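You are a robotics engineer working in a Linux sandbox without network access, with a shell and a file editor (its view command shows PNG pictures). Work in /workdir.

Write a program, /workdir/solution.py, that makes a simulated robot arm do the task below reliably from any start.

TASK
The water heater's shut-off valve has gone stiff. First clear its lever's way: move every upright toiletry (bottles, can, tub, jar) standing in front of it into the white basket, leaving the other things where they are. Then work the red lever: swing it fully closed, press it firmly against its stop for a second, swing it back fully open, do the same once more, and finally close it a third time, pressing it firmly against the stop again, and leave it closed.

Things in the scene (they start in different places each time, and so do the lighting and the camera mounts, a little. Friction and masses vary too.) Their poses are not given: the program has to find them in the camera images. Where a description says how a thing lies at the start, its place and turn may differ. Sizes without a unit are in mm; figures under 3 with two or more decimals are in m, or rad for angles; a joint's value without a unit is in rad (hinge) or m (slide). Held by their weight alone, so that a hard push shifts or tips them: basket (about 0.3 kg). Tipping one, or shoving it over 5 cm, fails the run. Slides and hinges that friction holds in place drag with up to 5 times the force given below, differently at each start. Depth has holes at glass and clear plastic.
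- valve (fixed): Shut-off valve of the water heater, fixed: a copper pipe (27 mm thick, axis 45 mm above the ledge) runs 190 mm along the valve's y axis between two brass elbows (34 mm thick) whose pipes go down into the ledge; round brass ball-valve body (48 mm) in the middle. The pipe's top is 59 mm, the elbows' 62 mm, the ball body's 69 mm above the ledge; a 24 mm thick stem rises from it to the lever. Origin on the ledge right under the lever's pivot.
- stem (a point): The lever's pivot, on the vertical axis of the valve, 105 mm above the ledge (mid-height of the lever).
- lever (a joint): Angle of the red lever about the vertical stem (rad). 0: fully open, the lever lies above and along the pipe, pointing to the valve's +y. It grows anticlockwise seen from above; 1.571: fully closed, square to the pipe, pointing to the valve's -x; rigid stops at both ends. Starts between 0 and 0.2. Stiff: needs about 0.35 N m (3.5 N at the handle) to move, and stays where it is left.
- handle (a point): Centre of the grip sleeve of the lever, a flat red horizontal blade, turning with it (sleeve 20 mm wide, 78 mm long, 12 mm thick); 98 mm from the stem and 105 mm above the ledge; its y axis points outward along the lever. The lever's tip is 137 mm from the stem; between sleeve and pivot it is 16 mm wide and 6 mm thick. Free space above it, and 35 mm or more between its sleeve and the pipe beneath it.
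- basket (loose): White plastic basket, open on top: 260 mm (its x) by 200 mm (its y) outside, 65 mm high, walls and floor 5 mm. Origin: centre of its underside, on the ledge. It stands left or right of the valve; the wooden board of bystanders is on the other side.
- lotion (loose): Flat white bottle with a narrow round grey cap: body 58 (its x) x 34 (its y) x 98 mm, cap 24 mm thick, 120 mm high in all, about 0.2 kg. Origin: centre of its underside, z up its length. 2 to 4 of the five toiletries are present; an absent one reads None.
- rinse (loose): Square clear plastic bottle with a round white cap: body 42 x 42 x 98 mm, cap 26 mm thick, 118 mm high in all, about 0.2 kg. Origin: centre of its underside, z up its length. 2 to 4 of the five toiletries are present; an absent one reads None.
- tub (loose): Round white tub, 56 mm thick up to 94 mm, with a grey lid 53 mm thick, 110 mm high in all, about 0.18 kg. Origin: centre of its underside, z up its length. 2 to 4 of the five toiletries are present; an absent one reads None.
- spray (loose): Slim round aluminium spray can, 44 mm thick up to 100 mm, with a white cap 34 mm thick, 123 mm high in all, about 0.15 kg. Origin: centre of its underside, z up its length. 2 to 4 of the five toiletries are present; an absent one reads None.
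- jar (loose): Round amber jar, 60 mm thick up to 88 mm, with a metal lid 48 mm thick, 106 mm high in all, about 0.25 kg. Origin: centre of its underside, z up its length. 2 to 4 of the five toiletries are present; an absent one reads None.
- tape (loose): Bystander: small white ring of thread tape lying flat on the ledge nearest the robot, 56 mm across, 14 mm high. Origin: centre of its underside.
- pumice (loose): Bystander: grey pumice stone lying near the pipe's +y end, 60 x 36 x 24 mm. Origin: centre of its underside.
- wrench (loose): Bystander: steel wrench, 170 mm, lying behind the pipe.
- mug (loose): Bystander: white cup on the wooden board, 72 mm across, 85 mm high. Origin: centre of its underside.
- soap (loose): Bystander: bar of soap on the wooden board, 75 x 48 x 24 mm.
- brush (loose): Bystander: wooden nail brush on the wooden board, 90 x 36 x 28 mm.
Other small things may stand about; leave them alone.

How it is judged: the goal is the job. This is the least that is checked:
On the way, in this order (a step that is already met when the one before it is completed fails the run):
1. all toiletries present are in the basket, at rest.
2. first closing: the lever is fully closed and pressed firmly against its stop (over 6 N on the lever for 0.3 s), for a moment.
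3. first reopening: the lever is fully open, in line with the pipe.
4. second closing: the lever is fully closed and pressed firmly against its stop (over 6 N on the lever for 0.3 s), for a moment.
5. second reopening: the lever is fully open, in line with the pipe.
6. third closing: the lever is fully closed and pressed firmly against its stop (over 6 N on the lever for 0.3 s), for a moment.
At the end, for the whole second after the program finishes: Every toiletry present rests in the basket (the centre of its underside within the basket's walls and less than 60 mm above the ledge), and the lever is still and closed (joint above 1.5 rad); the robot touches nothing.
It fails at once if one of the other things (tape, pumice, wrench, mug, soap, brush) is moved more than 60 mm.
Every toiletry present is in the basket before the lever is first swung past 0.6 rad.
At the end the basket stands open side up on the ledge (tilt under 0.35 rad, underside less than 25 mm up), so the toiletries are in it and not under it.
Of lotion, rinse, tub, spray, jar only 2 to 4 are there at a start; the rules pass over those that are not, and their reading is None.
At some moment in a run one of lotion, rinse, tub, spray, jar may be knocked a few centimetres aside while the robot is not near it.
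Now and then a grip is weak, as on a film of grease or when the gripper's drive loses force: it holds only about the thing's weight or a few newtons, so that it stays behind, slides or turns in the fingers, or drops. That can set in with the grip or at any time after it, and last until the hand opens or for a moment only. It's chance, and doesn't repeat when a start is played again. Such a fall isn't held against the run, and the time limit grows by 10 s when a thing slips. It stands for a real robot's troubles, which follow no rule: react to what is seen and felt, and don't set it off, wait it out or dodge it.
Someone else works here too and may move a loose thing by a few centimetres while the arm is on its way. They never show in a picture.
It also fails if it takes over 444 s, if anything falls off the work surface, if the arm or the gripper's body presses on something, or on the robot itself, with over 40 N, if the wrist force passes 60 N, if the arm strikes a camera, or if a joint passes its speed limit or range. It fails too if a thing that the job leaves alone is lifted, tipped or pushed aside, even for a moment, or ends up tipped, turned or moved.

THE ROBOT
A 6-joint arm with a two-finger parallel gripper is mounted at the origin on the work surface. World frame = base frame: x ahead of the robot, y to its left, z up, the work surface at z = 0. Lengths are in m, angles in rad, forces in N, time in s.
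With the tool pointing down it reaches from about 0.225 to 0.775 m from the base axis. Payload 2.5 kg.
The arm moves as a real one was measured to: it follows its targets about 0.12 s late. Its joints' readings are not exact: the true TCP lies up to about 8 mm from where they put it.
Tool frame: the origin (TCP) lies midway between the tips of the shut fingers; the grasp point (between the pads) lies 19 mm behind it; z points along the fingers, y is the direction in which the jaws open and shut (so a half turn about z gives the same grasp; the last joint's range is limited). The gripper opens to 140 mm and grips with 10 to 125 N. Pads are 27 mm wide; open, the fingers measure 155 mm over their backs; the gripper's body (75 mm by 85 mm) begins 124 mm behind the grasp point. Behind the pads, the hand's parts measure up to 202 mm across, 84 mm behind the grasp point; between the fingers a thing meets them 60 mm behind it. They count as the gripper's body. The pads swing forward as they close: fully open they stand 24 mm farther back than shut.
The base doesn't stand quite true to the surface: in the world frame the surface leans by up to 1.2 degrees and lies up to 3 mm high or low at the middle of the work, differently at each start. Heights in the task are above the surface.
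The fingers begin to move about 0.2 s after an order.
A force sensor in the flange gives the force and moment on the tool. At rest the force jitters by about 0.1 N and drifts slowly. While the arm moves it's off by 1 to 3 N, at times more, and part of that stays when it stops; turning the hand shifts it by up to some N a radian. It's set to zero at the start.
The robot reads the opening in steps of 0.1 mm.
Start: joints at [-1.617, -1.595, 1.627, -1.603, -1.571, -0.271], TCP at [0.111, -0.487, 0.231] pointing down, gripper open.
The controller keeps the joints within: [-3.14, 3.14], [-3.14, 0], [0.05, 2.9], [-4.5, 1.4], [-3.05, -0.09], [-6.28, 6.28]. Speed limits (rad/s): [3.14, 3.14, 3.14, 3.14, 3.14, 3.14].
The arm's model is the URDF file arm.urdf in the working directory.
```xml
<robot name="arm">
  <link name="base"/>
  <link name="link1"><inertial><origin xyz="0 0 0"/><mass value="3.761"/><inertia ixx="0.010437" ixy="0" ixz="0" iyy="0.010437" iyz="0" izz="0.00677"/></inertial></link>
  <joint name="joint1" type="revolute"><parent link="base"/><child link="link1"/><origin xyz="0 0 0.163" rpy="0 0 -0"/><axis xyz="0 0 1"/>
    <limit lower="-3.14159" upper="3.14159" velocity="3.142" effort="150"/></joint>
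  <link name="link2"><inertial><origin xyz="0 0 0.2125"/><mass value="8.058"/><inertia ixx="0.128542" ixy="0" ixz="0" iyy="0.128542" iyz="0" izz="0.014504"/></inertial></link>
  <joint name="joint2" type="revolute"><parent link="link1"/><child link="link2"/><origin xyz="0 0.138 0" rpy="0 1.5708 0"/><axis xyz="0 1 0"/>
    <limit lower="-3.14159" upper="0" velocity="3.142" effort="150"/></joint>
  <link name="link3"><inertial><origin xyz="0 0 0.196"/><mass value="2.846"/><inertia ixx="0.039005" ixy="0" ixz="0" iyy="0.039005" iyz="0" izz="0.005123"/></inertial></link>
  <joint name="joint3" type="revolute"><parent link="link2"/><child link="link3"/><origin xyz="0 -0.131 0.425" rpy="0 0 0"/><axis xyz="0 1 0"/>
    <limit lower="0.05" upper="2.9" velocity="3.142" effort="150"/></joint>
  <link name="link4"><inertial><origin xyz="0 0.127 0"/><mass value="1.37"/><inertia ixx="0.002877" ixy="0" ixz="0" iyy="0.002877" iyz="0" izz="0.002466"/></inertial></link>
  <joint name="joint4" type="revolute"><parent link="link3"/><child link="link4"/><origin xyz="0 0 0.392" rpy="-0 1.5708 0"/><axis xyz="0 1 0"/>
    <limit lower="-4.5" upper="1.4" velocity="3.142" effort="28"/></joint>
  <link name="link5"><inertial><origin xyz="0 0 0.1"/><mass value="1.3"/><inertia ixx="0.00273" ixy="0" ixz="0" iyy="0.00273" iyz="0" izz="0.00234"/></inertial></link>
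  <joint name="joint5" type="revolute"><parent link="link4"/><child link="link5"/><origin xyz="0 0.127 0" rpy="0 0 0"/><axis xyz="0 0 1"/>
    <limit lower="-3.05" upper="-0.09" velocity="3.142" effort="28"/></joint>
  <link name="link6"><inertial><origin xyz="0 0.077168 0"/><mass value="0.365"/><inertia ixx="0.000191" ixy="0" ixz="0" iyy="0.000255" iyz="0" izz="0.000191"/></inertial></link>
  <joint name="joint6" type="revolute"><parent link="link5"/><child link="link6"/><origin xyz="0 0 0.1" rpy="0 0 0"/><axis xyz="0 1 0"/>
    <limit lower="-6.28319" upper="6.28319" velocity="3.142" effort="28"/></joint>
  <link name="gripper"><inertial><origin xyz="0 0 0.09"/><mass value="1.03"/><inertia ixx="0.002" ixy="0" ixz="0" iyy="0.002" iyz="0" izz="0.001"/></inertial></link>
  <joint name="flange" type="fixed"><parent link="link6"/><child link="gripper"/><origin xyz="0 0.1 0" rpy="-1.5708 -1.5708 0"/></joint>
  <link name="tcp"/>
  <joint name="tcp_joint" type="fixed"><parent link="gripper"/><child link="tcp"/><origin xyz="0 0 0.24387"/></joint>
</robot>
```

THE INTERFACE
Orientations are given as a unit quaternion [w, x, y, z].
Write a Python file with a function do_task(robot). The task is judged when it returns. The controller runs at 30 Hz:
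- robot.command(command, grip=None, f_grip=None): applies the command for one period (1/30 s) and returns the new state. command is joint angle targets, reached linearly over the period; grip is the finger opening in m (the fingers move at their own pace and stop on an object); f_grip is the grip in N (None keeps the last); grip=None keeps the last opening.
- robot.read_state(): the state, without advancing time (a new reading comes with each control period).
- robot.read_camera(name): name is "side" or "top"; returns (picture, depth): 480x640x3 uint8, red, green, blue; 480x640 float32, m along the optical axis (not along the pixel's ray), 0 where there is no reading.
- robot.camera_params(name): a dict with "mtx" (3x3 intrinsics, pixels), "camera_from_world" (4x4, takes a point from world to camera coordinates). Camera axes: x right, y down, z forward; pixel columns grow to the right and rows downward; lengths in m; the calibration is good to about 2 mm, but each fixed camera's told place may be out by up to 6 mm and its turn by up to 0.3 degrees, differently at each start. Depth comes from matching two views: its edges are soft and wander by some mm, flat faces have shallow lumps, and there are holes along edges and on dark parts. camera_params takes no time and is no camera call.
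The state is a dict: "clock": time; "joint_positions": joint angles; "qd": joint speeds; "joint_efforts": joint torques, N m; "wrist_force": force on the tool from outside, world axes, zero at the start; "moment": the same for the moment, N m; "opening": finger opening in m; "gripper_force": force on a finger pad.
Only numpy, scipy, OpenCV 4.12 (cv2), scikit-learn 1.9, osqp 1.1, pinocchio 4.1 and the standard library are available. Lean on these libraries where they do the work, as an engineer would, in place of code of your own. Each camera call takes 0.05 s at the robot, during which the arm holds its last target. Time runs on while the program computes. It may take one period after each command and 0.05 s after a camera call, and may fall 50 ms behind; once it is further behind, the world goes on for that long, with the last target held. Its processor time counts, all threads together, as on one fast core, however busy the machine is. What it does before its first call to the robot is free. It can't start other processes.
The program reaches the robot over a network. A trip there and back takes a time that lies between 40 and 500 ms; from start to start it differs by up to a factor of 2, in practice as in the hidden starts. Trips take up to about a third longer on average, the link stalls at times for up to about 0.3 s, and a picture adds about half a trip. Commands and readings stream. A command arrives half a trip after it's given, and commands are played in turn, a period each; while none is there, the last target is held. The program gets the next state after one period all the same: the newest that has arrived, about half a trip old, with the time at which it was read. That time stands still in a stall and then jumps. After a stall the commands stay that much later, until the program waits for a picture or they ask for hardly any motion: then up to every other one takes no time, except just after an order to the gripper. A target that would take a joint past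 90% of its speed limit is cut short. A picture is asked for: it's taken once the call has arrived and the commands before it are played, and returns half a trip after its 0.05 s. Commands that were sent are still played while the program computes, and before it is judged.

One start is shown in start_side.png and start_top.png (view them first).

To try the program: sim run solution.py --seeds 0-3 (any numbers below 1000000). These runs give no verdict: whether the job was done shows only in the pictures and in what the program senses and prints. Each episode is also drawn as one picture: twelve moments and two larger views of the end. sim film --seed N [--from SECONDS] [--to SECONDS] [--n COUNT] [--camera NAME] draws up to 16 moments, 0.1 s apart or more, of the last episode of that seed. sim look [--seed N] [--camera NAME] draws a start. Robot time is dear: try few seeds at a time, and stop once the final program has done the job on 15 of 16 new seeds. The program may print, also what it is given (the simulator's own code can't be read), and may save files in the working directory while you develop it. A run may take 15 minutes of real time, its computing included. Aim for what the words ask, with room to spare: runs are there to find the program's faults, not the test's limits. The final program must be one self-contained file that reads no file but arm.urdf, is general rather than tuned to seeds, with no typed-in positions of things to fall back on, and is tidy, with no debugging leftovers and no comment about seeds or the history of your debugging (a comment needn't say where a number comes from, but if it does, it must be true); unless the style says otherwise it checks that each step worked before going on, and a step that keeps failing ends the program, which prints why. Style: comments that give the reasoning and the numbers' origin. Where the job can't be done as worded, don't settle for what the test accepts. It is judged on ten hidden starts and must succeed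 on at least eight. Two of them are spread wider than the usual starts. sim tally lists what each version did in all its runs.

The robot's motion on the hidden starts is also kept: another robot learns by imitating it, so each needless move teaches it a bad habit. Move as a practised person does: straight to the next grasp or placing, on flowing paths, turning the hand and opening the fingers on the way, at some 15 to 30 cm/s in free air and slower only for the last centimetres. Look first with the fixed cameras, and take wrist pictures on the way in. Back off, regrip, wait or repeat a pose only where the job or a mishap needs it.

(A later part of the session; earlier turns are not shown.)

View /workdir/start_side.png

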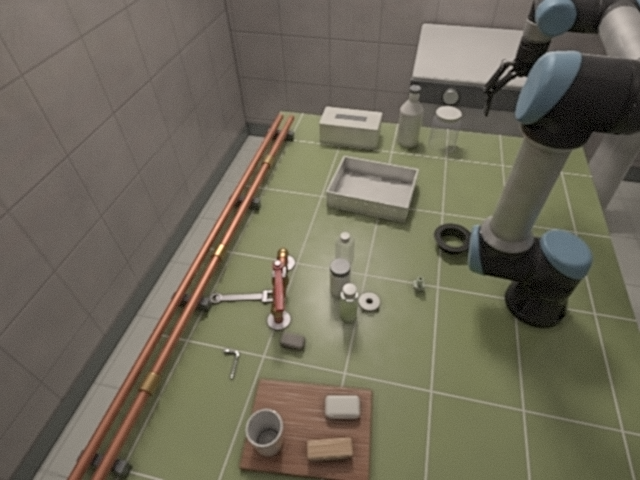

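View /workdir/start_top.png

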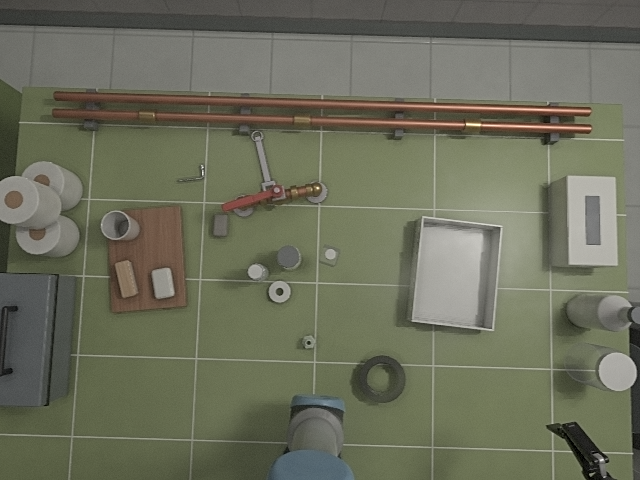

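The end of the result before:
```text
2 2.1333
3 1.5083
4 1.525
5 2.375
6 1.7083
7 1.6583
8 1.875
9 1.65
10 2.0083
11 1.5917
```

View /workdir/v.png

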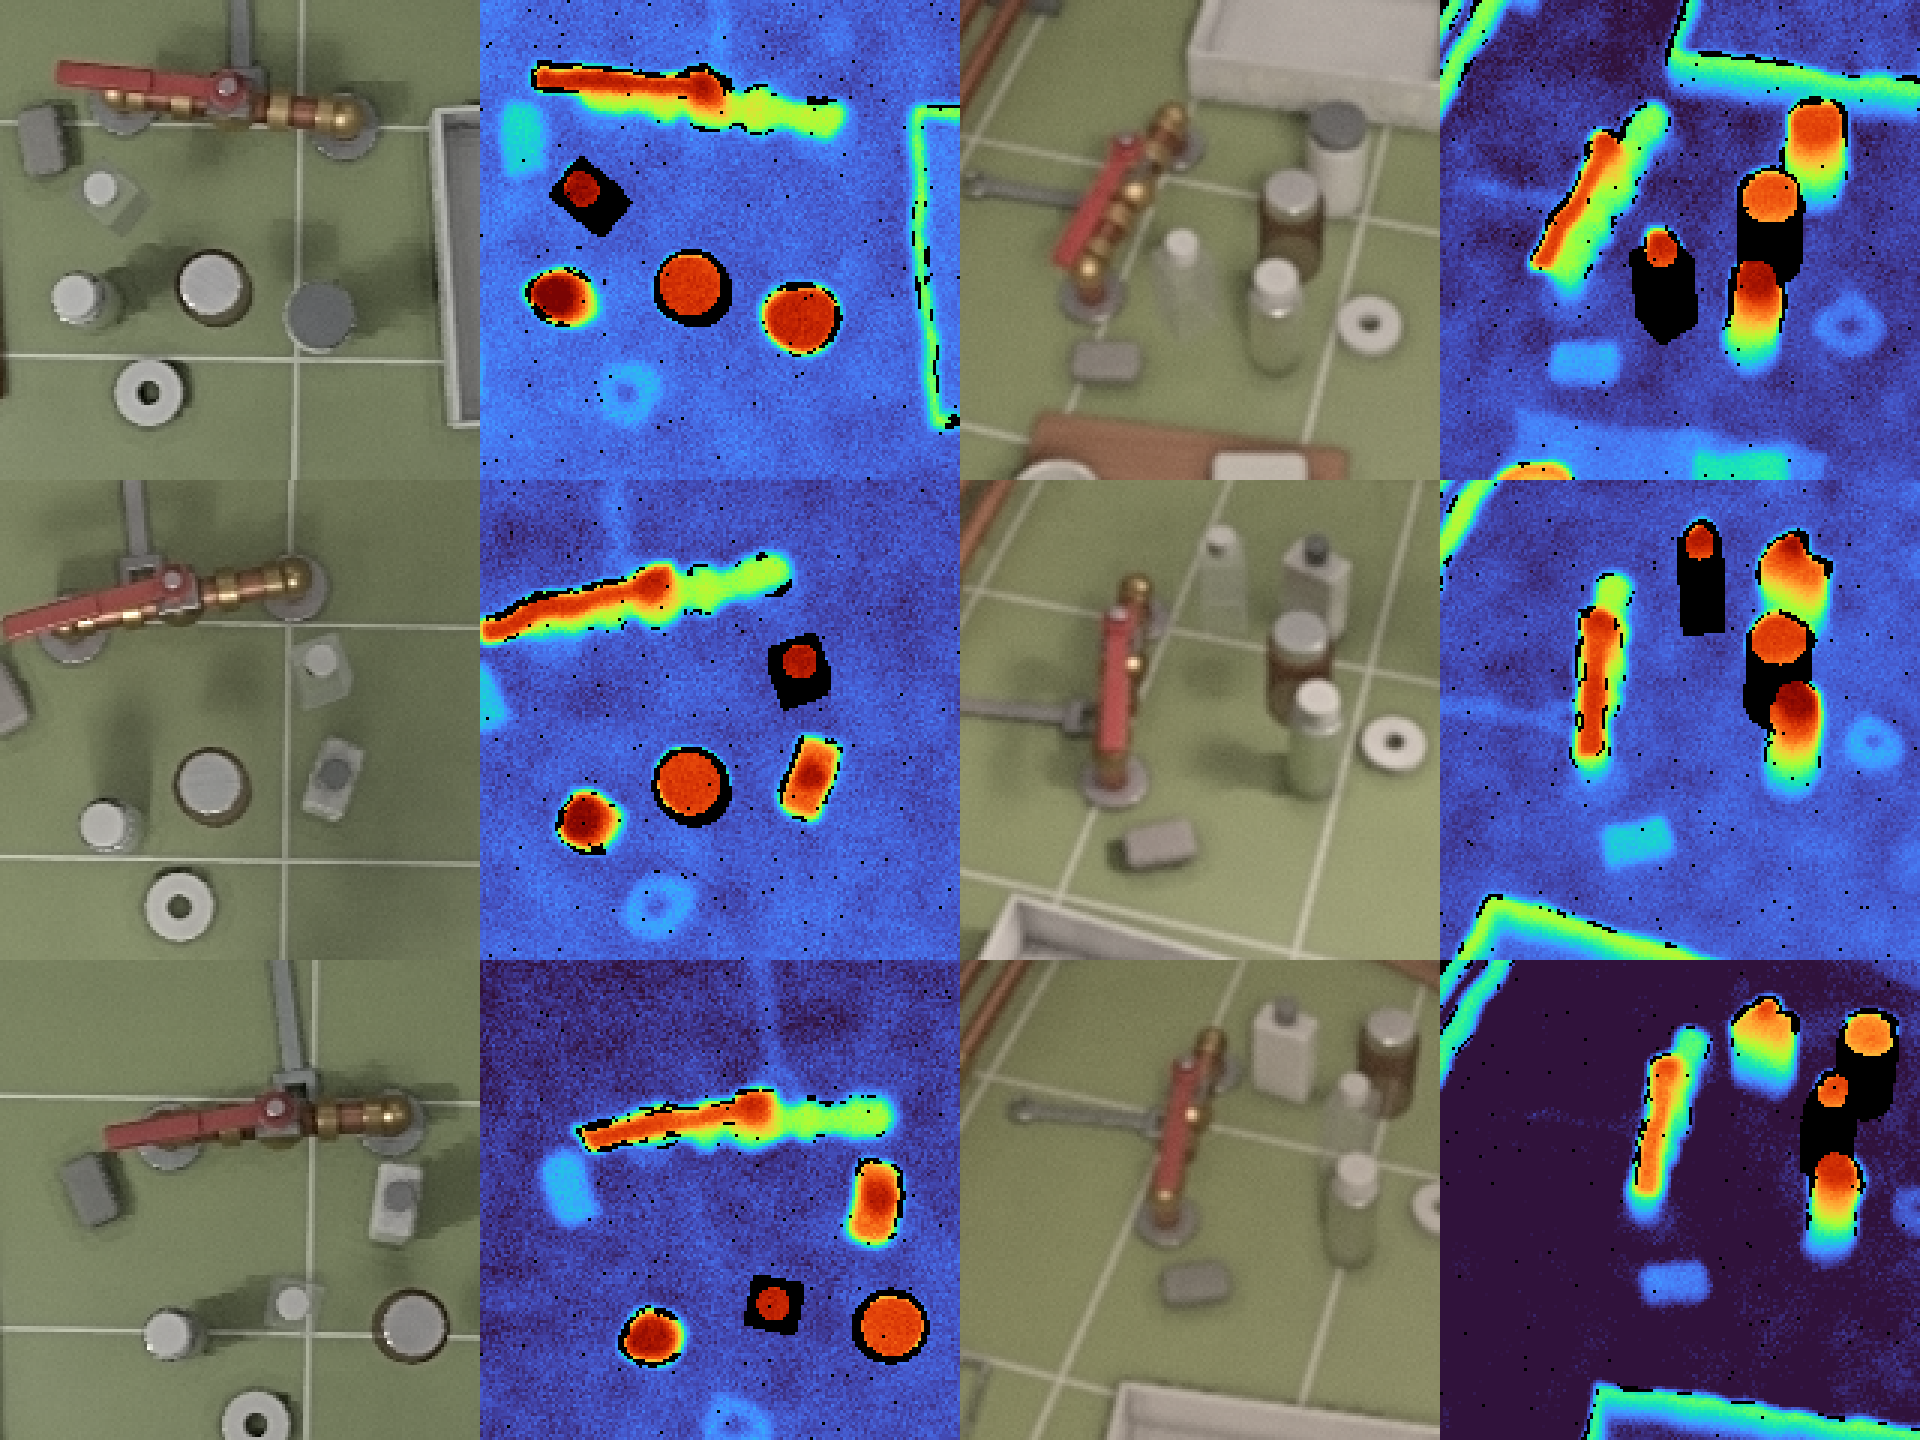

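```bash
cd /workdir; cat > an.py <<'E'
import pickle,numpy as np,cv2
from viz0 import cloud
for s in range(12):
    d=pickle.load(open(f'data/s{s}.pkl','rb')); out=[]
    for n in ('top','side'):
        im,dep=d[n,0]; P=cloud(dep,d[n])
        m=(dep>0)&(abs(P[...,2])<.03)&(P[...,0]>.2)&(P[...,0]<.75)&(abs(P[...,1])<.5)
        Q=P[m][::7]; A=np.c_[Q[:,0]-.5,Q[:,1],np.ones(len(Q))]; k=np.ones(len(Q),bool)
        for t in (.01,.006,.004,.004):
            c=np.linalg.lstsq(A[k],Q[k,2],rcond=None)[0]; r=Q[:,2]-A@c; k=abs(r)<t
        h=P[...,2]-c[0]*(P[...,0]-.5)-c[1]*P[...,1]-c[2]
        f=im.astype(float)
        red=(f[...,0]>1.6*f[...,1])&(abs(f[...,1]-f[...,2])<.15*f[...,0])&(h>.09)&(h<.13)&(dep>0)&(P[...,0]<.75)
        out.append(f"{n} {np.round(c*1e3,1)} sd {r[k].std()*1e3:.1f} red {red.sum()} {np.round(P[red].mean(0)*1e3)} h {np.median(h[red])*1e3:.1f} rgb {np.median(f[red],0)}")
    print(s,*out,sep='\n   ')
print(np.linalg.inv(d['top']['camera_from_world'])[:3,3],np.linalg.inv(d['side']['camera_from_world'])[:3,3])
d1=d['top',0][1];d2=d['top',1][1];m=(d1>0)&(d2>0);print(np.median(abs(d1-d2)[m]), np.abs(cv2.blur(d1-d2,(9,9)))[cv2.erode(m.astype('u1'),np.ones((9,9)))>0].mean())
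E
head -6 viz.py > viz0.py; python an.py
```

```text
0
   top [-1.6 10.8  7. ] sd 2.1 red 318 [664. 118. 113.] h 106.1 rgb [140.  70.  66.]
   side [-2.6 11.6 -2. ] sd 2.0 red 267 [663. 119. 103.] h 105.3 rgb [150.  72.  65.]
1
   top [-17.9   3.7  -3.9] sd 2.1 red 341 [626. 198.  99.] h 105.1 rgb [152.  76.  72.]
   side [-19.4  -1.4   0.7] sd 1.9 red 379 [628. 190. 104.] h 107.2 rgb [176.  86.  80.]
2
   top [ 4.4 14.2 -3. ] sd 2.1 red 341 [675.  20. 102.] h 105.8 rgb [129.  68.  64.]
   side [ 8.5 14.3  1.3] sd 1.9 red 229 [675.  26. 108.] h 105.9 rgb [139.  71.  63.]
3
   top [17.5  0.1  1. ] sd 2.1 red 322 [631.  82. 108.] h 106.3 rgb [140.  79.  76.]
   side [19.9  1.3 -1.6] sd 1.9 red 271 [635.  90. 107.] h 106.5 rgb [167.  84.  78.]
4
   top [-10.4  -4.2  -2. ] sd 2.1 red 301 [667. -34. 102.] h 106.4 rgb [139.  73.  70.]
   side [-13.8  -4.2  -1.4] sd 1.9 red 190 [669. -40. 101.] h 105.4 rgb [153.5  82.   72. ]
5
   top [-1.5 17.7  1.1] sd 2.1 red 356 [575.  61. 106.] h 104.6 rgb [140.  73.  70.]
   side [ 0.3 20.9 -4.4] sd 2.0 red 260 [580.  58. 103.] h 107.4 rgb [147.5  71.   65. ]
6
   top [-11.1   1.5   4.4] sd 2.0 red 303 [643. 150. 108.] h 106.4 rgb [141.  77.  71.]
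   side [-8.   4.6  4.2] sd 2.0 red 315 [645. 154. 107.] h 104.3 rgb [164.  82.  76.]
7
   top [13.6 14.8  2.5] sd 2.1 red 336 [669.  46. 109.] h 104.6 rgb [150.  81.  79.]
   side [ 9.9 15.5  3.1] sd 1.9 red 217 [675.  54. 111.] h 105.8 rgb [161.  82.  74.]
8
   top [-5.1 -2.4  3. ] sd 2.0 red 353 [651.  53. 107.] h 106.4 rgb [149.  78.  74.]
   side [-6.1 -4.4  7.2] sd 2.0 red 233 [649.  53. 110.] h 105.5 rgb [124.  68.  58.]
9
   top [-14.2  -7.8   1. ] sd 2.0 red 314 [619.  98. 103.] h 105.3 rgb [128.  70.  66.]
   side [-18.   -2.3  -9.7] sd 2.1 red 235 [613. 100.  94.] h 107.4 rgb [135.  74.  63.]
10
   top [-17.2  11.1   8.2] sd 2.1 red 283 [619. -35. 110.] h 105.4 rgb [134.  72.  66.]
   side [-14.1   9.   -2.6] sd 1.9 red 141 [628. -26. 102.] h 107.6 rgb [141.  85.  71.]
11
   top [ 4.5 -5.6 -4.9] sd 2.1 red 331 [600.  29. 100.] h 105.4 rgb [141.  74.  71.]
   side [ 7.2 -2.9 -3.8] sd 2.1 red 203 [612.  28. 104.] h 108.4 rgb [147.  81.  71.]
[4.32575467e-01 7.55010989e-04 1.24938459e+00] [0.3656296  0.73367689 0.94549933]
0.0030836463 0.0014384019
```

```bash
cd /workdir; cat > p_head.py <<'E'
from dataclasses import dataclass, field

import cv2
import numpy as np
import pinocchio as pin
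from scipy.ndimage import uniform_filter1d
from scipy.spatial.transform import Rotation

cv2.setNumThreads(1)
DT = 1 / 30
UP = np.array([0.0, 0.0, 1.0])


class GiveUp(Exception):
    """A step keeps failing; the message says which and why."""


def wrap(angle, period=2 * np.pi):
    return (angle + period / 2) % period - period / 2


def heading(angle):
    return np.array([np.cos(angle), np.sin(angle), 0.0])


def rot_z(angle):
    """Rotation matrix about z, or a stack of them for an array of angles."""
    return Rotation.from_rotvec(np.multiply.outer(angle, UP)).as_matrix()


def hand_down(jaw_angle):
    """Tool rotation with the fingers pointing down and the jaws opening along jaw_angle."""
    return rot_z(jaw_angle) @ np.array([[0.0, 1, 0], [1, 0, 0], [0, 0, -1]])
E
cat > p_arm0.py <<'E'

class Arm:
    def __init__(self, robot):
        self.robot = robot
        self.model = pin.buildModelFromUrdf("arm.urdf")
        self.data = self.model.createData()
        self.tcp = self.model.getFrameId("tcp")
        self.state = robot.read_state()
        self.q = np.array(self.state["joint_positions"])
    def fk(self,q):
        pin.framesForwardKinematics(self.model,self.data,q)
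        M=self.data.oMf[self.tcp]; return M.translation.copy(),M.rotation.copy()
    def ik(self,p,R):
        q=self.q.copy()
        for _ in range(20):
            a,B=self.fk(q); e=np.r_[p-a,pin.log3(R@B.T)]
            if np.abs(e).max()<1e-6: break
            J=pin.computeFrameJacobian(self.model,self.data,q,self.tcp,pin.LOCAL_WORLD_ALIGNED)
            q+=np.linalg.solve(J,e)
        return q
    def step(self,p,R,**k):
        self.q=self.ik(p,R); s=self.state=self.robot.command(self.q,**k)
        LOG.append(np.r_[s['clock'],p,self.fk(s['joint_positions'])[0],s['wrist_force'],s['opening'],s['gripper_force'],s['moment']])
    def move(self,p,R,T,**k):
        a,B=self.fk(self.q); w=pin.log3(R@B.T); n=int(T*30)
        for i in range(1,n+1):
            t=i/n; t=t*t*(3-2*t); self.step(a+(p-a)*t,pin.exp3(w*t)@B,**k)
LOG=[]
E
python - <<'E'
import pickle,numpy as np,cv2
from viz0 import cloud
for s in (8,):
    d=pickle.load(open(f'data/s{s}.pkl','rb'))
    for n in ('top','side'):
        im,dep=d[n,0]; P=cloud(dep,d[n]); f=im.astype(float);h=P[...,2]
        red=(f[...,0]>1.6*f[...,1])&(abs(f[...,1]-f[...,2])<.15*f[...,0])&(h>.09)&(h<.13)&(dep>0)&(P[...,0]<.75)
        Q=P[red]; c=Q.mean(0); u=np.linalg.svd(Q[:,:2]-c[:2])[2][0]; t=(Q[:,:2]-c[:2])@u; print(c,u,t.min(),t.max())
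        m=((h>.09)&(h<.14)&(dep>0)&(P[...,0]<.75)&(P[...,0]>.3)&(abs(P[...,1])<.3)).astype('u1')
        k,L=cv2.connectedComponents(m)
        for i in range(1,k):
            if (L==i).sum()>30: print(n,P[L==i].mean(0).round(3),(L==i).sum())
E
```

```text
[0.6515534  0.05346019 0.10703444] [-0.16205567 -0.98678162] -0.06768638336902993 0.07856178623261355
top [0.65  0.043 0.107] 451
top [ 0.541 -0.088  0.109] 358
top [0.488 0.112 0.106] 303
[0.64847988 0.05273293 0.10991672] [0.14596261 0.98929011] -0.0765020532990386 0.06601997126233752
side [ 0.57  -0.249  0.094] 63
side [ 0.541 -0.082  0.108] 244
side [0.649 0.045 0.107] 349
side [0.485 0.117 0.108] 248
```

```bash
cd /workdir; cat p_head.py p_arm0.py > e1.py; cat >> e1.py <<'E'
import pickle
def do_task(robot):
    a=Arm(robot); D={}
    def snap(k):
        for _ in range(8): a.step(*a.fk(a.q))
        for n in('top','side'): D[n]=robot.camera_params(n); D[n,k]=robot.read_camera(n)
        D['s',k]=robot.read_state(); D['fk',k]=a.fk(D['s',k]['joint_positions']); print(k,D['fk',k][0],D['s',k]['wrist_force'],D['s',k]['opening'])
    snap(0)
    a.move(np.array([.541,-.088,.16]),hand_down(np.pi),2.5,grip=.09,f_grip=20); snap(1)
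    a.move(np.array([.541,-.088,.16]),hand_down(np.pi*.75),.8); snap(2)
    a.move(np.array([.541,-.088,.16]),hand_down(np.pi*.5),.8); snap(3)
    R=hand_down(np.pi-.16); u=heading(-.16); c=np.array([.655,.079,.087])
    a.move(c+.07*UP,R,1.2,grip=.05); snap(4)
    a.move(c,R,1)
    for fg in (15,80):
        p=c.copy()
        for _ in range(15): a.step(p,R,f_grip=fg)
        f0=a.state['wrist_force'].copy()
        for i in range(300):
            F=-(a.state['wrist_force']-f0)@u
            if F>22 or (p-c)@u>.04: break
            p=p+u*DT*(.008 if F<1.5 else .003); a.step(p,R)
        for _ in range(30): a.step(p,R)
        a.move(c,R,.7)
    D['log']=np.array(LOG); pickle.dump(D,open('data/e1.pkl','wb'))
E
sim run e1.py --seeds 8; python - <<'E'
import pickle,numpy as np,cv2
from viz0 import cloud
np.set_printoptions(precision=1,suppress=True,linewidth=200)
d=pickle.load(open('data/e1.pkl','rb')); L=d['log']
for r in L[225::4]: print(round(r[0],2),r[1:4]*1e3,r[4:7]*1e3,r[7:10],round(r[10]*1e3,1),round(r[11],1))
rows=[]
for k in (1,2,3,4):
    r=[]
    for n,(x,y) in (('top',(220,150)),('side',(200,90))):
        im,dep=d[n,k]; P=cloud(dep,d[n]); z=P[...,2]
        c=cv2.applyColorMap(np.clip((z+.01)/.4*255,0,255).astype(np.uint8),cv2.COLORMAP_TURBO); c[dep==0]=0
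        for a in (im[...,::-1],c): r.append(cv2.resize(a[y:y+220,x:x+220],None,fx=2,fy=2,interpolation=cv2.INTER_NEAREST))
    rows.append(np.hstack(r))
cv2.imwrite('v.png',np.vstack(rows))
E
```

View /workdir/v.png

```text
seed 8: ran (27.01 s)
  peaks (forces smoothed over 0.04 s; joint_speed as a share of its limit): {'wrist_N': 35.1, 'joint_speed': 0.45}; upsets: ['jar knocked at 16.1 s']
  printed:
    0 [ 0.11145943 -0.48742617  0.23119272] [ 0.2881817   0.04091491 -0.18785607] 0.139997
    1 [ 0.5409986  -0.08800056  0.15999798] [-0.95191429  0.53081431 -0.02617893] 0.089947
    2 [ 0.54100265 -0.08800156  0.15999918] [-1.75134216  3.57508362 -0.10375261] 0.089947
    3 [ 0.54099953 -0.08799967  0.16000436] [-0.73861035  5.95252263  0.23582033] 0.089947
    4 [0.65500233 0.07900037 0.15700007] [-0.89069264  1.57147413  0.03104888] 0.050050000000000004
seed 8 drawn, picture: /workdir/pics/film_13_8.png
1 run
12.78 [655.  79.  89.] [655.1  79.  126.7] [-0.7  2.   0.3] 50.1 0.0
12.91 [655.  79.  87.] [655.  79. 113.] [-0.5  1.9 -0.5] 50.1 0.0
13.05 [655.  79.  87.] [655.   79.   99.9] [-0.7  0.7 -0.5] 50.1 0.0
13.17 [655.  79.  87.] [654.9  79.   91.9] [-0.3  1.5 -0.5] 50.1 0.0
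13.31 [655.  79.  87.] [654.9  79.   87.5] [-0.5  1.5  0.1] 50.1 0.0
13.44 [655.5  78.9  87. ] [655.  79.  87.] [-0.7  1.3  0.5] 50.1 0.0
13.58 [656.6  78.7  87. ] [655.  79.  87.] [-0.8  1.4  0.5] 50.1 0.0
13.71 [657.6  78.6  87. ] [655.  79.  87.] [-0.5  0.8  0.3] 50.1 0.0
13.84 [658.7  78.4  87. ] [655.3  78.9  87. ] [-0.7  1.5  0.1] 50.1 0.0
13.98 [659.7  78.2  87. ] [656.2  78.8  87. ] [-0.6  1.1 -0. ] 50.1 0.0
14.12 [660.8  78.1  87. ] [657.3  78.6  87. ] [-1.   2.  -0.1] 50.1 0.0
14.23 [661.8  77.9  87. ] [658.3  78.5  87. ] [-1.1  1.5 -0.4] 50.1 0.0
14.38 [662.9  77.7  87. ] [659.4  78.3  87. ] [-0.8  1.4 -0.2] 50.1 0.0
14.5 [664.   77.6  87. ] [660.4  78.1  87. ] [-0.6  1.6 -0.4] 50.1 0.0
14.63 [665.   77.4  87. ] [661.4  78.   87. ] [-0.6  1.7 -0.4] 50.1 0.0
14.75 [666.1  77.2  87. ] [662.3  77.8  87. ] [-0.9  1.3 -0.6] 50.1 0.0
14.9 [667.1  77.   87. ] [663.5  77.6  87. ] [-1.3  1.7 -0.6] 50.1 0.0
15.04 [668.2  76.9  87. ] [664.5  77.5  87. ] [-1.2  1.3 -0.1] 50.1 0.0
15.17 [669.2  76.7  87. ] [665.3  77.3  87. ] [-0.9  1.3 -0. ] 50.1 0.0
15.3 [670.3  76.5  87. ] [666.4  77.2  87. ] [-1.5  1.4  0.1] 50.1 0.0
15.43 [671.3  76.4  87. ] [667.4  77.   87. ] [-1.3  1.9 -0.4] 50.1 0.0
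15.58 [671.9  76.3  87. ] [668.   76.9  86.9] [-8.3  2.   3.4] 50.1 3.5
15.7 [672.3  76.2  87. ] [668.7  76.9  86.9] [-9.5  2.2  3.8] 50.1 4.3
15.84 [672.7  76.1  87. ] [669.8  76.8  86.9] [-10.    2.9   4.1] 50.1 4.3
15.98 [673.1  76.1  87. ] [670.7  76.7  86.9] [-10.    3.6   4.3] 50.1 4.5
16.11 [673.5  76.   87. ] [671.1  76.7  86.9] [-10.2   3.8   4.9] 50.1 4.8
16.24 [673.9  76.   87. ] [671.4  76.7  86.9] [-11.2   3.4   5.1] 50.1 5.1
16.38 [674.3  75.9  87. ] [671.8  76.7  86.9] [-12.    4.1   5.6] 50.1 5.4
16.49 [674.6  75.8  87. ] [672.1  76.6  86.9] [-11.9   4.6   5.2] 50.1 5.5
16.63 [675.   75.8  87. ] [672.5  76.6  86.9] [-12.    4.9   5.4] 50.1 5.6
16.77 [675.4  75.7  87. ] [672.9  76.6  86.9] [-12.2   5.4   5.6] 50.1 5.6
16.9 [675.8  75.6  87. ] [673.3  76.5  86.9] [-12.3   4.9   5.1] 50.1 5.6
17.04 [676.2  75.6  87. ] [673.7  76.5  86.9] [-12.    5.4   5.4] 50.1 5.7
17.18 [676.6  75.5  87. ] [674.1  76.5  86.8] [-11.8   5.6   5.5] 50.1 5.7
17.31 [677.   75.4  87. ] [674.5  76.4  86.8] [-12.2   5.6   5.1] 50.1 5.7
17.44 [677.4  75.4  87. ] [674.9  76.4  86.8] [-11.9   5.7   4.9] 50.1 5.7
17.56 [677.8  75.3  87. ] [675.2  76.4  86.8] [-12.1   5.9   5.2] 50.1 5.7
17.6 [678.2  75.3  87. ] [675.3  76.3  86.8] [-13.4   5.9   5.5] 50.1 6.2
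17.84 [678.6  75.2  87. ] [675.5  76.3  86.8] [-17.6   6.6   7.6] 50.1 8.5
17.98 [679.   75.1  87. ] [675.7  76.3  86.7] [-19.6   6.4   9.1] 50.1 9.5
18.11 [679.4  75.1  87. ] [675.8  76.3  86.7] [-21.8   6.4  10.5] 50.1 10.6
18.23 [679.5  75.   87. ] [675.9  76.3  86.7] [-24.2   6.6  11. ] 50.2 11.7
18.38 [679.5  75.   87. ] [676.1  76.3  86.7] [-26.6   7.2  12.7] 50.2 13.2
18.5 [679.5  75.   87. ] [676.2  76.2  86.6] [-29.    7.4  13.8] 50.2 14.4
18.65 [679.5  75.   87. ] [676.4  76.2  86.6] [-31.4   7.   15.1] 50.2 15.6
18.77 [679.5  75.   87. ] [676.4  76.2  86.6] [-32.    7.1  15.4] 50.2 15.8
18.9 [679.5  75.   87. ] [676.4  76.2  86.6] [-31.9   7.4  15.4] 50.2 15.8
19.04 [679.5  75.   87. ] [676.4  76.2  86.6] [-32.    7.   15.3] 50.2 15.8
19.15 [679.3  75.1  87. ] [676.4  76.2  86.6] [-31.8   7.5  14.9] 50.2 15.8
19.31 [676.   75.6  87. ] [676.4  76.2  86.6] [-31.9   7.4  15.3] 50.2 15.8
19.44 [669.8  76.6  87. ] [676.4  76.2  86.6] [-31.9   7.5  15.3] 50.2 15.8
19.56 [663.   77.7  87. ] [676.3  76.3  86.6] [-30.9   7.   14.6] 50.2 15.3
19.71 [657.3  78.6  87. ] [675.2  76.5  86.8] [-11.    6.3   4.3] 50.1 5.3
19.84 [655.  79.  87.] [671.5  76.4  87. ] [-1.   1.5  0.1] 50.1 0.0
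19.98 [655.  79.  87.] [664.9  77.4  87. ] [-0.2  1.2 -0.2] 50.1 0.0
20.11 [655.  79.  87.] [658.9  78.4  87. ] [-0.6  1.1  0.5] 50.1 0.0
20.24 [655.  79.  87.] [655.7  78.9  87.1] [-0.3  1.1 -0.5] 50.1 0.0
20.37 [655.3  79.   87. ] [655.1  79.   87. ] [-0.1  1.2  0.1] 50.1 0.0
20.49 [656.3  78.8  87. ] [655.  79.  87.] [-0.6  1.1 -0.2] 50.1 0.0
20.64 [657.4  78.6  87. ] [655.  79.  87.] [-0.5  0.8 -0.5] 50.1 0.0
20.78 [658.4  78.4  87. ] [655.2  79.   87. ] [-0.2  0.9 -0.2] 50.1 0.0
20.9 [659.5  78.3  87. ] [655.9  78.8  87. ] [-0.5  1.2  0.1] 50.1 0.0
21.02 [660.5  78.1  87. ] [656.8  78.7  87. ] [-1.   0.9  0.2] 50.1 0.0
21.18 [661.6  77.9  87. ] [658.1  78.5  87. ] [-1.4  0.7 -0.3] 50.1 0.0
21.3 [662.6  77.8  87. ] [659.   78.3  87. ] [-1.2  1.4 -0.2] 50.1 0.0
21.44 [663.7  77.6  87. ] [660.2  78.2  87. ] [-1.2  1.4 -0.2] 50.1 0.0
21.57 [664.7  77.4  87. ] [661.2  78.   87. ] [-1.3  1.1 -0.4] 50.1 0.0
21.72 [665.8  77.3  87. ] [662.3  77.8  87. ] [-1.8  1.3 -0.2] 50.1 0.0
21.83 [666.8  77.1  87. ] [663.3  77.7  87. ] [-1.5  1.5 -0.3] 50.1 0.0
21.98 [667.9  76.9  87. ] [664.4  77.5  87. ] [-1.5  1.2 -0.1] 50.1 0.0
22.12 [669.   76.7  87. ] [665.5  77.3  87. ] [-1.8  0.8 -0. ] 50.1 0.0
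22.23 [670.   76.6  87. ] [666.4  77.2  87. ] [-2.   1.4  0.1] 50.1 0.0
22.38 [670.9  76.4  87. ] [667.5  77.   87. ] [-1.   1.1 -0.6] 50.1 0.0
22.5 [671.9  76.3  87. ] [668.5  76.8  87. ] [-0.9  1.6 -0.5] 50.1 0.0
22.63 [673.   76.1  87. ] [669.6  76.6  87. ] [-0.9  1.6 -0.3] 50.1 0.0
22.78 [674.1  75.9  87. ] [670.6  76.5  87. ] [-1.6  0.9  0. ] 50.1 0.0
22.91 [675.1  75.8  87. ] [671.6  76.3  87. ] [-1.8  1.3  0.6] 50.1 0.0
23.03 [676.2  75.6  87. ] [672.6  76.2  87. ] [-1.7  1.2  0.1] 50.1 0.0
23.18 [677.2  75.4  87. ] [673.7  76.   87. ] [-1.4  1.4 -0.1] 50.1 0.0
23.31 [678.1  75.3  87. ] [674.6  75.8  87. ] [-4.1  2.   1.1] 50.1 1.5
23.43 [678.5  75.2  87. ] [675.   75.8  86.9] [-10.9   2.2   4.5] 50.1 4.6
23.58 [678.9  75.1  87. ] [675.4  75.7  86.8] [-18.2   2.6   8.7] 50.1 8.3
23.71 [679.2  75.1  87. ] [675.7  75.7  86.7] [-24.3   2.7  11.9] 50.2 11.3
23.83 [679.2  75.1  87. ] [675.9  75.7  86.7] [-26.8   3.   12.6] 50.2 12.6
23.98 [679.2  75.1  87. ] [676.   75.7  86.7] [-29.7   3.2  14.5] 50.2 14.0
24.1 [679.2  75.1  87. ] [676.2  75.7  86.7] [-31.5   3.1  15.3] 50.2 15.0
24.22 [679.2  75.1  87. ] [676.2  75.6  86.7] [-31.7   3.1  15.6] 50.2 15.2
24.38 [679.2  75.1  87. ] [676.2  75.6  86.7] [-31.9   3.4  15.4] 50.2 15.2
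24.48 [679.2  75.1  87. ] [676.2  75.6  86.7] [-32.    3.   15.6] 50.2 15.2
24.63 [679.2  75.1  87. ] [676.2  75.6  86.7] [-31.9   3.3  15.4] 50.2 15.2
24.77 [677.8  75.3  87. ] [676.2  75.6  86.7] [-31.9   3.2  16. ] 50.2 15.2
24.91 [672.9  76.1  87. ] [676.2  75.6  86.7] [-32.    3.3  15.7] 50.2 15.2
25.03 [666.2  77.2  87. ] [676.2  75.6  86.7] [-31.6   3.7  15.7] 50.2 15.2
25.16 [659.8  78.2  87. ] [675.8  75.8  86.7] [-24.3   2.8  11.6] 50.2 11.5
25.3 [655.6  78.9  87. ] [674.2  76.   87. ] [-0.   1.6 -0.2] 50.1 0.0
```

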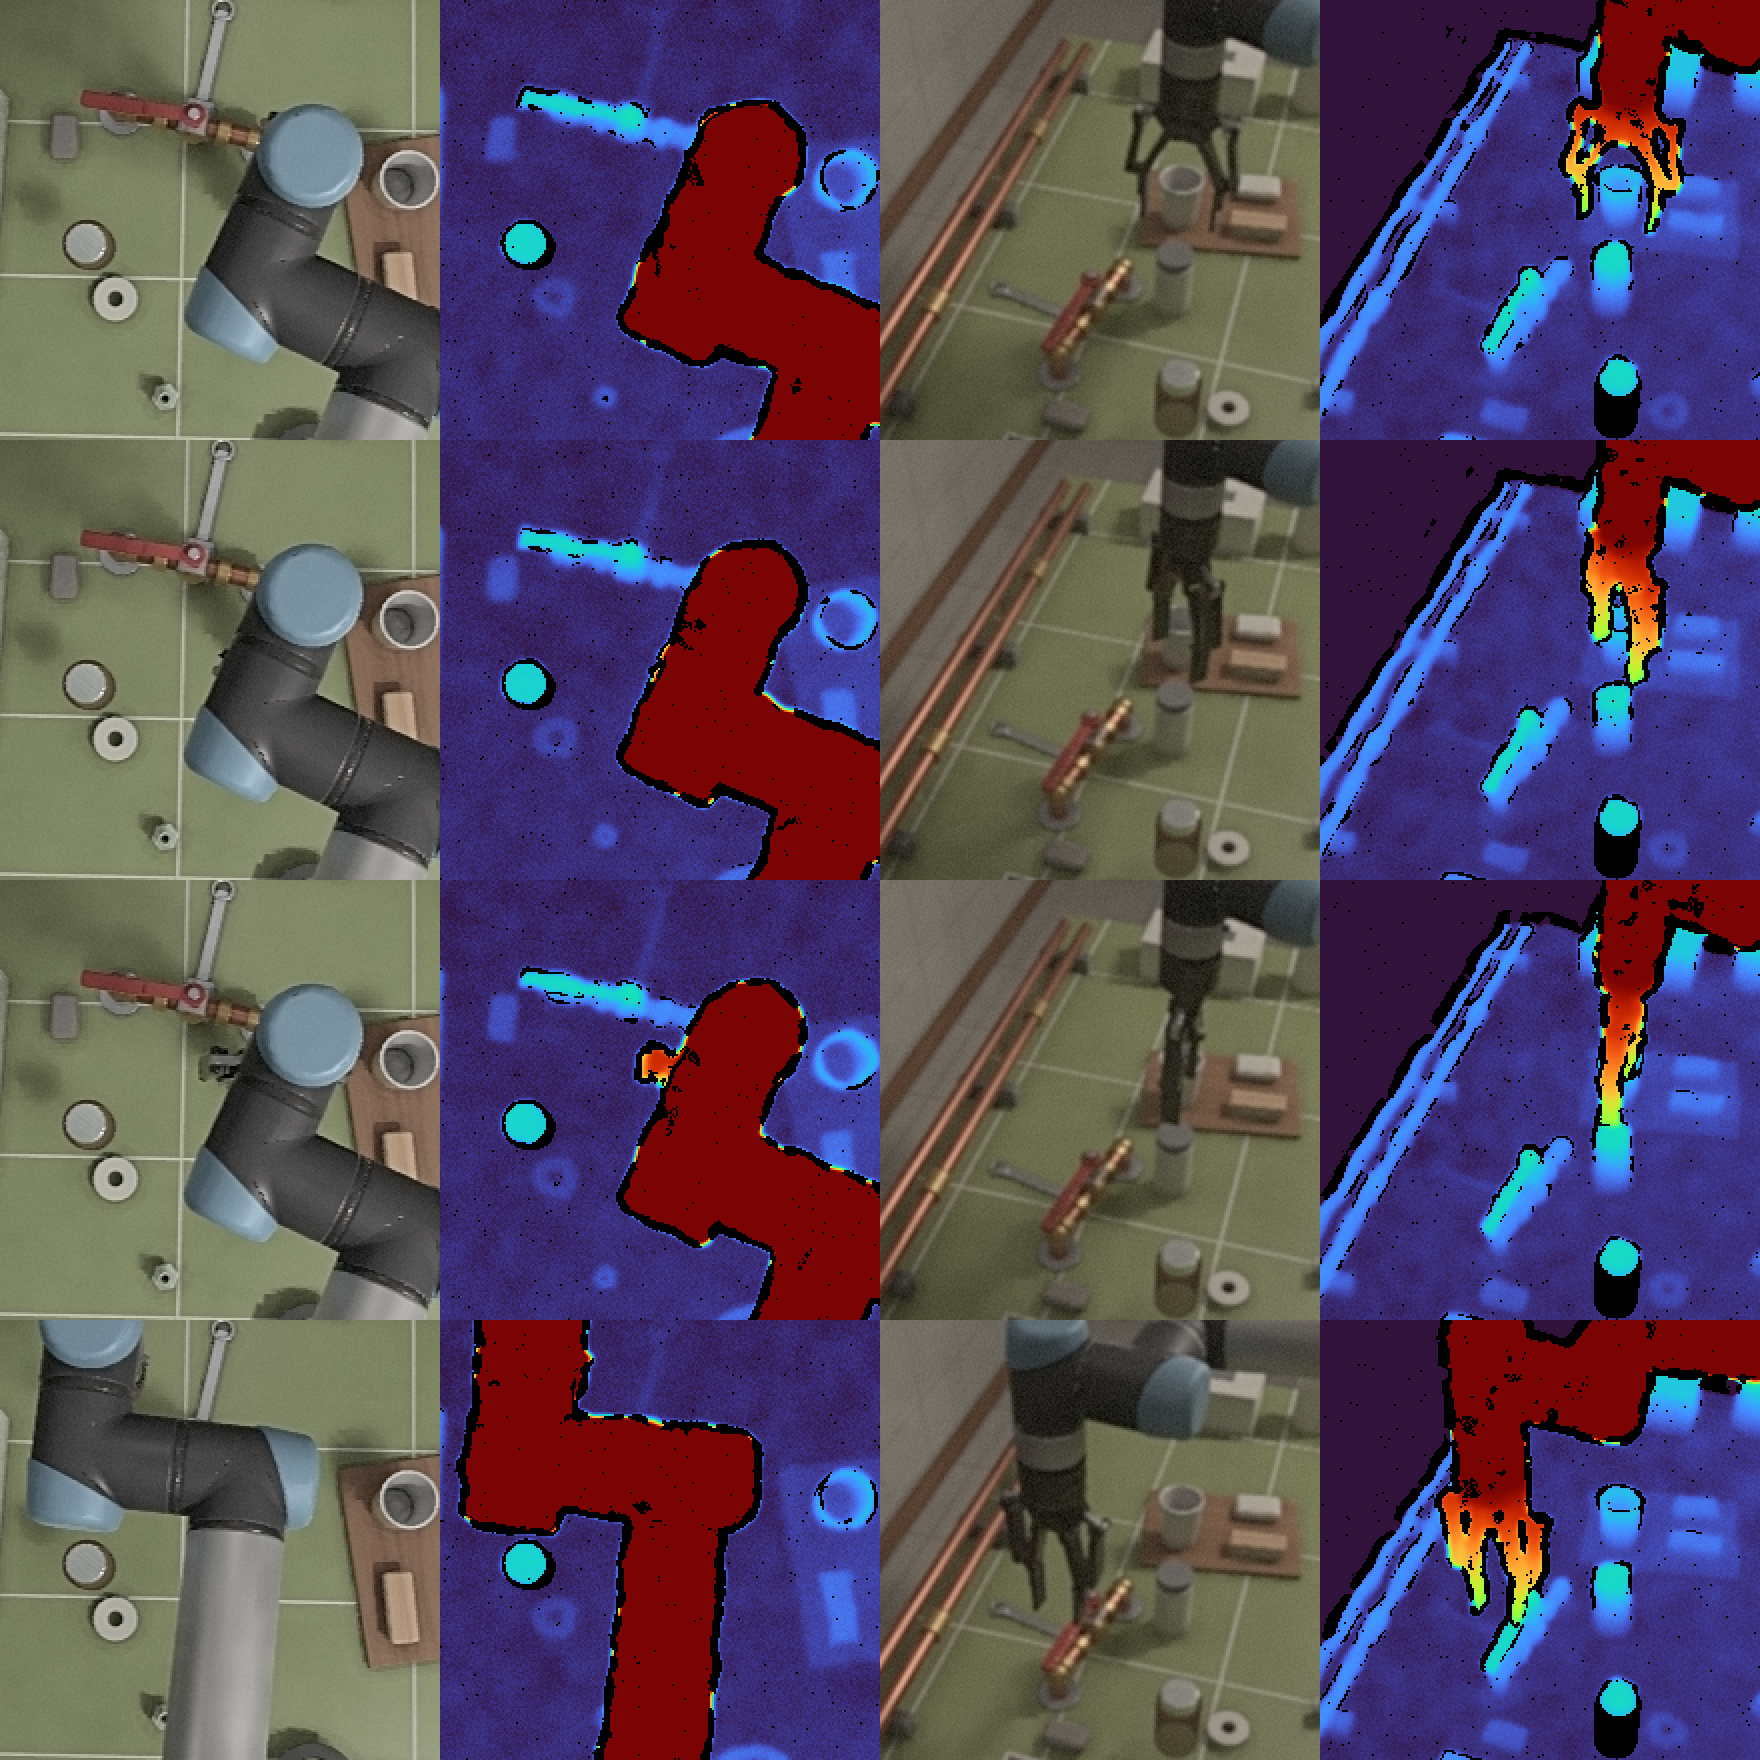

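```bash
cd /workdir; python - <<'E'
import pickle,numpy as np,cv2
from viz0 import cloud
d=pickle.load(open('data/e1.pkl','rb'))
rows=[]
for k in (0,1,2,3,4):
    im,dep=d['side',k]; P=cloud(dep,d['side']); p,R=d['fk',k]
    Q=((P-p)@R)[dep>0]; Q=Q[(abs(Q[:,:2])<.12).all(1)&(Q[:,2]<.02)&(Q[:,2]>-.33)]
    r=[]
    for ax in (1,0):
        I=np.full((720,380,3),255,'u1')
        for g in range(-10,11,2): cv2.line(I,(190+g*20,0),(190+g*20,720),(200,200,255 if g==0 else 200))
        for g in range(0,34,2): cv2.line(I,(0,680-g*20),(380,680-g*20),(200,200,255 if g%10==0 else 200))
        for q in Q: cv2.circle(I,(int(190+q[ax]*2000),int(680+q[2]*2000)),1,(0,0,0),-1)
        r.append(I)
    rows.append(np.vstack(r))
cv2.imwrite('v.png',np.hstack(rows))
E
```

View /workdir/v.png

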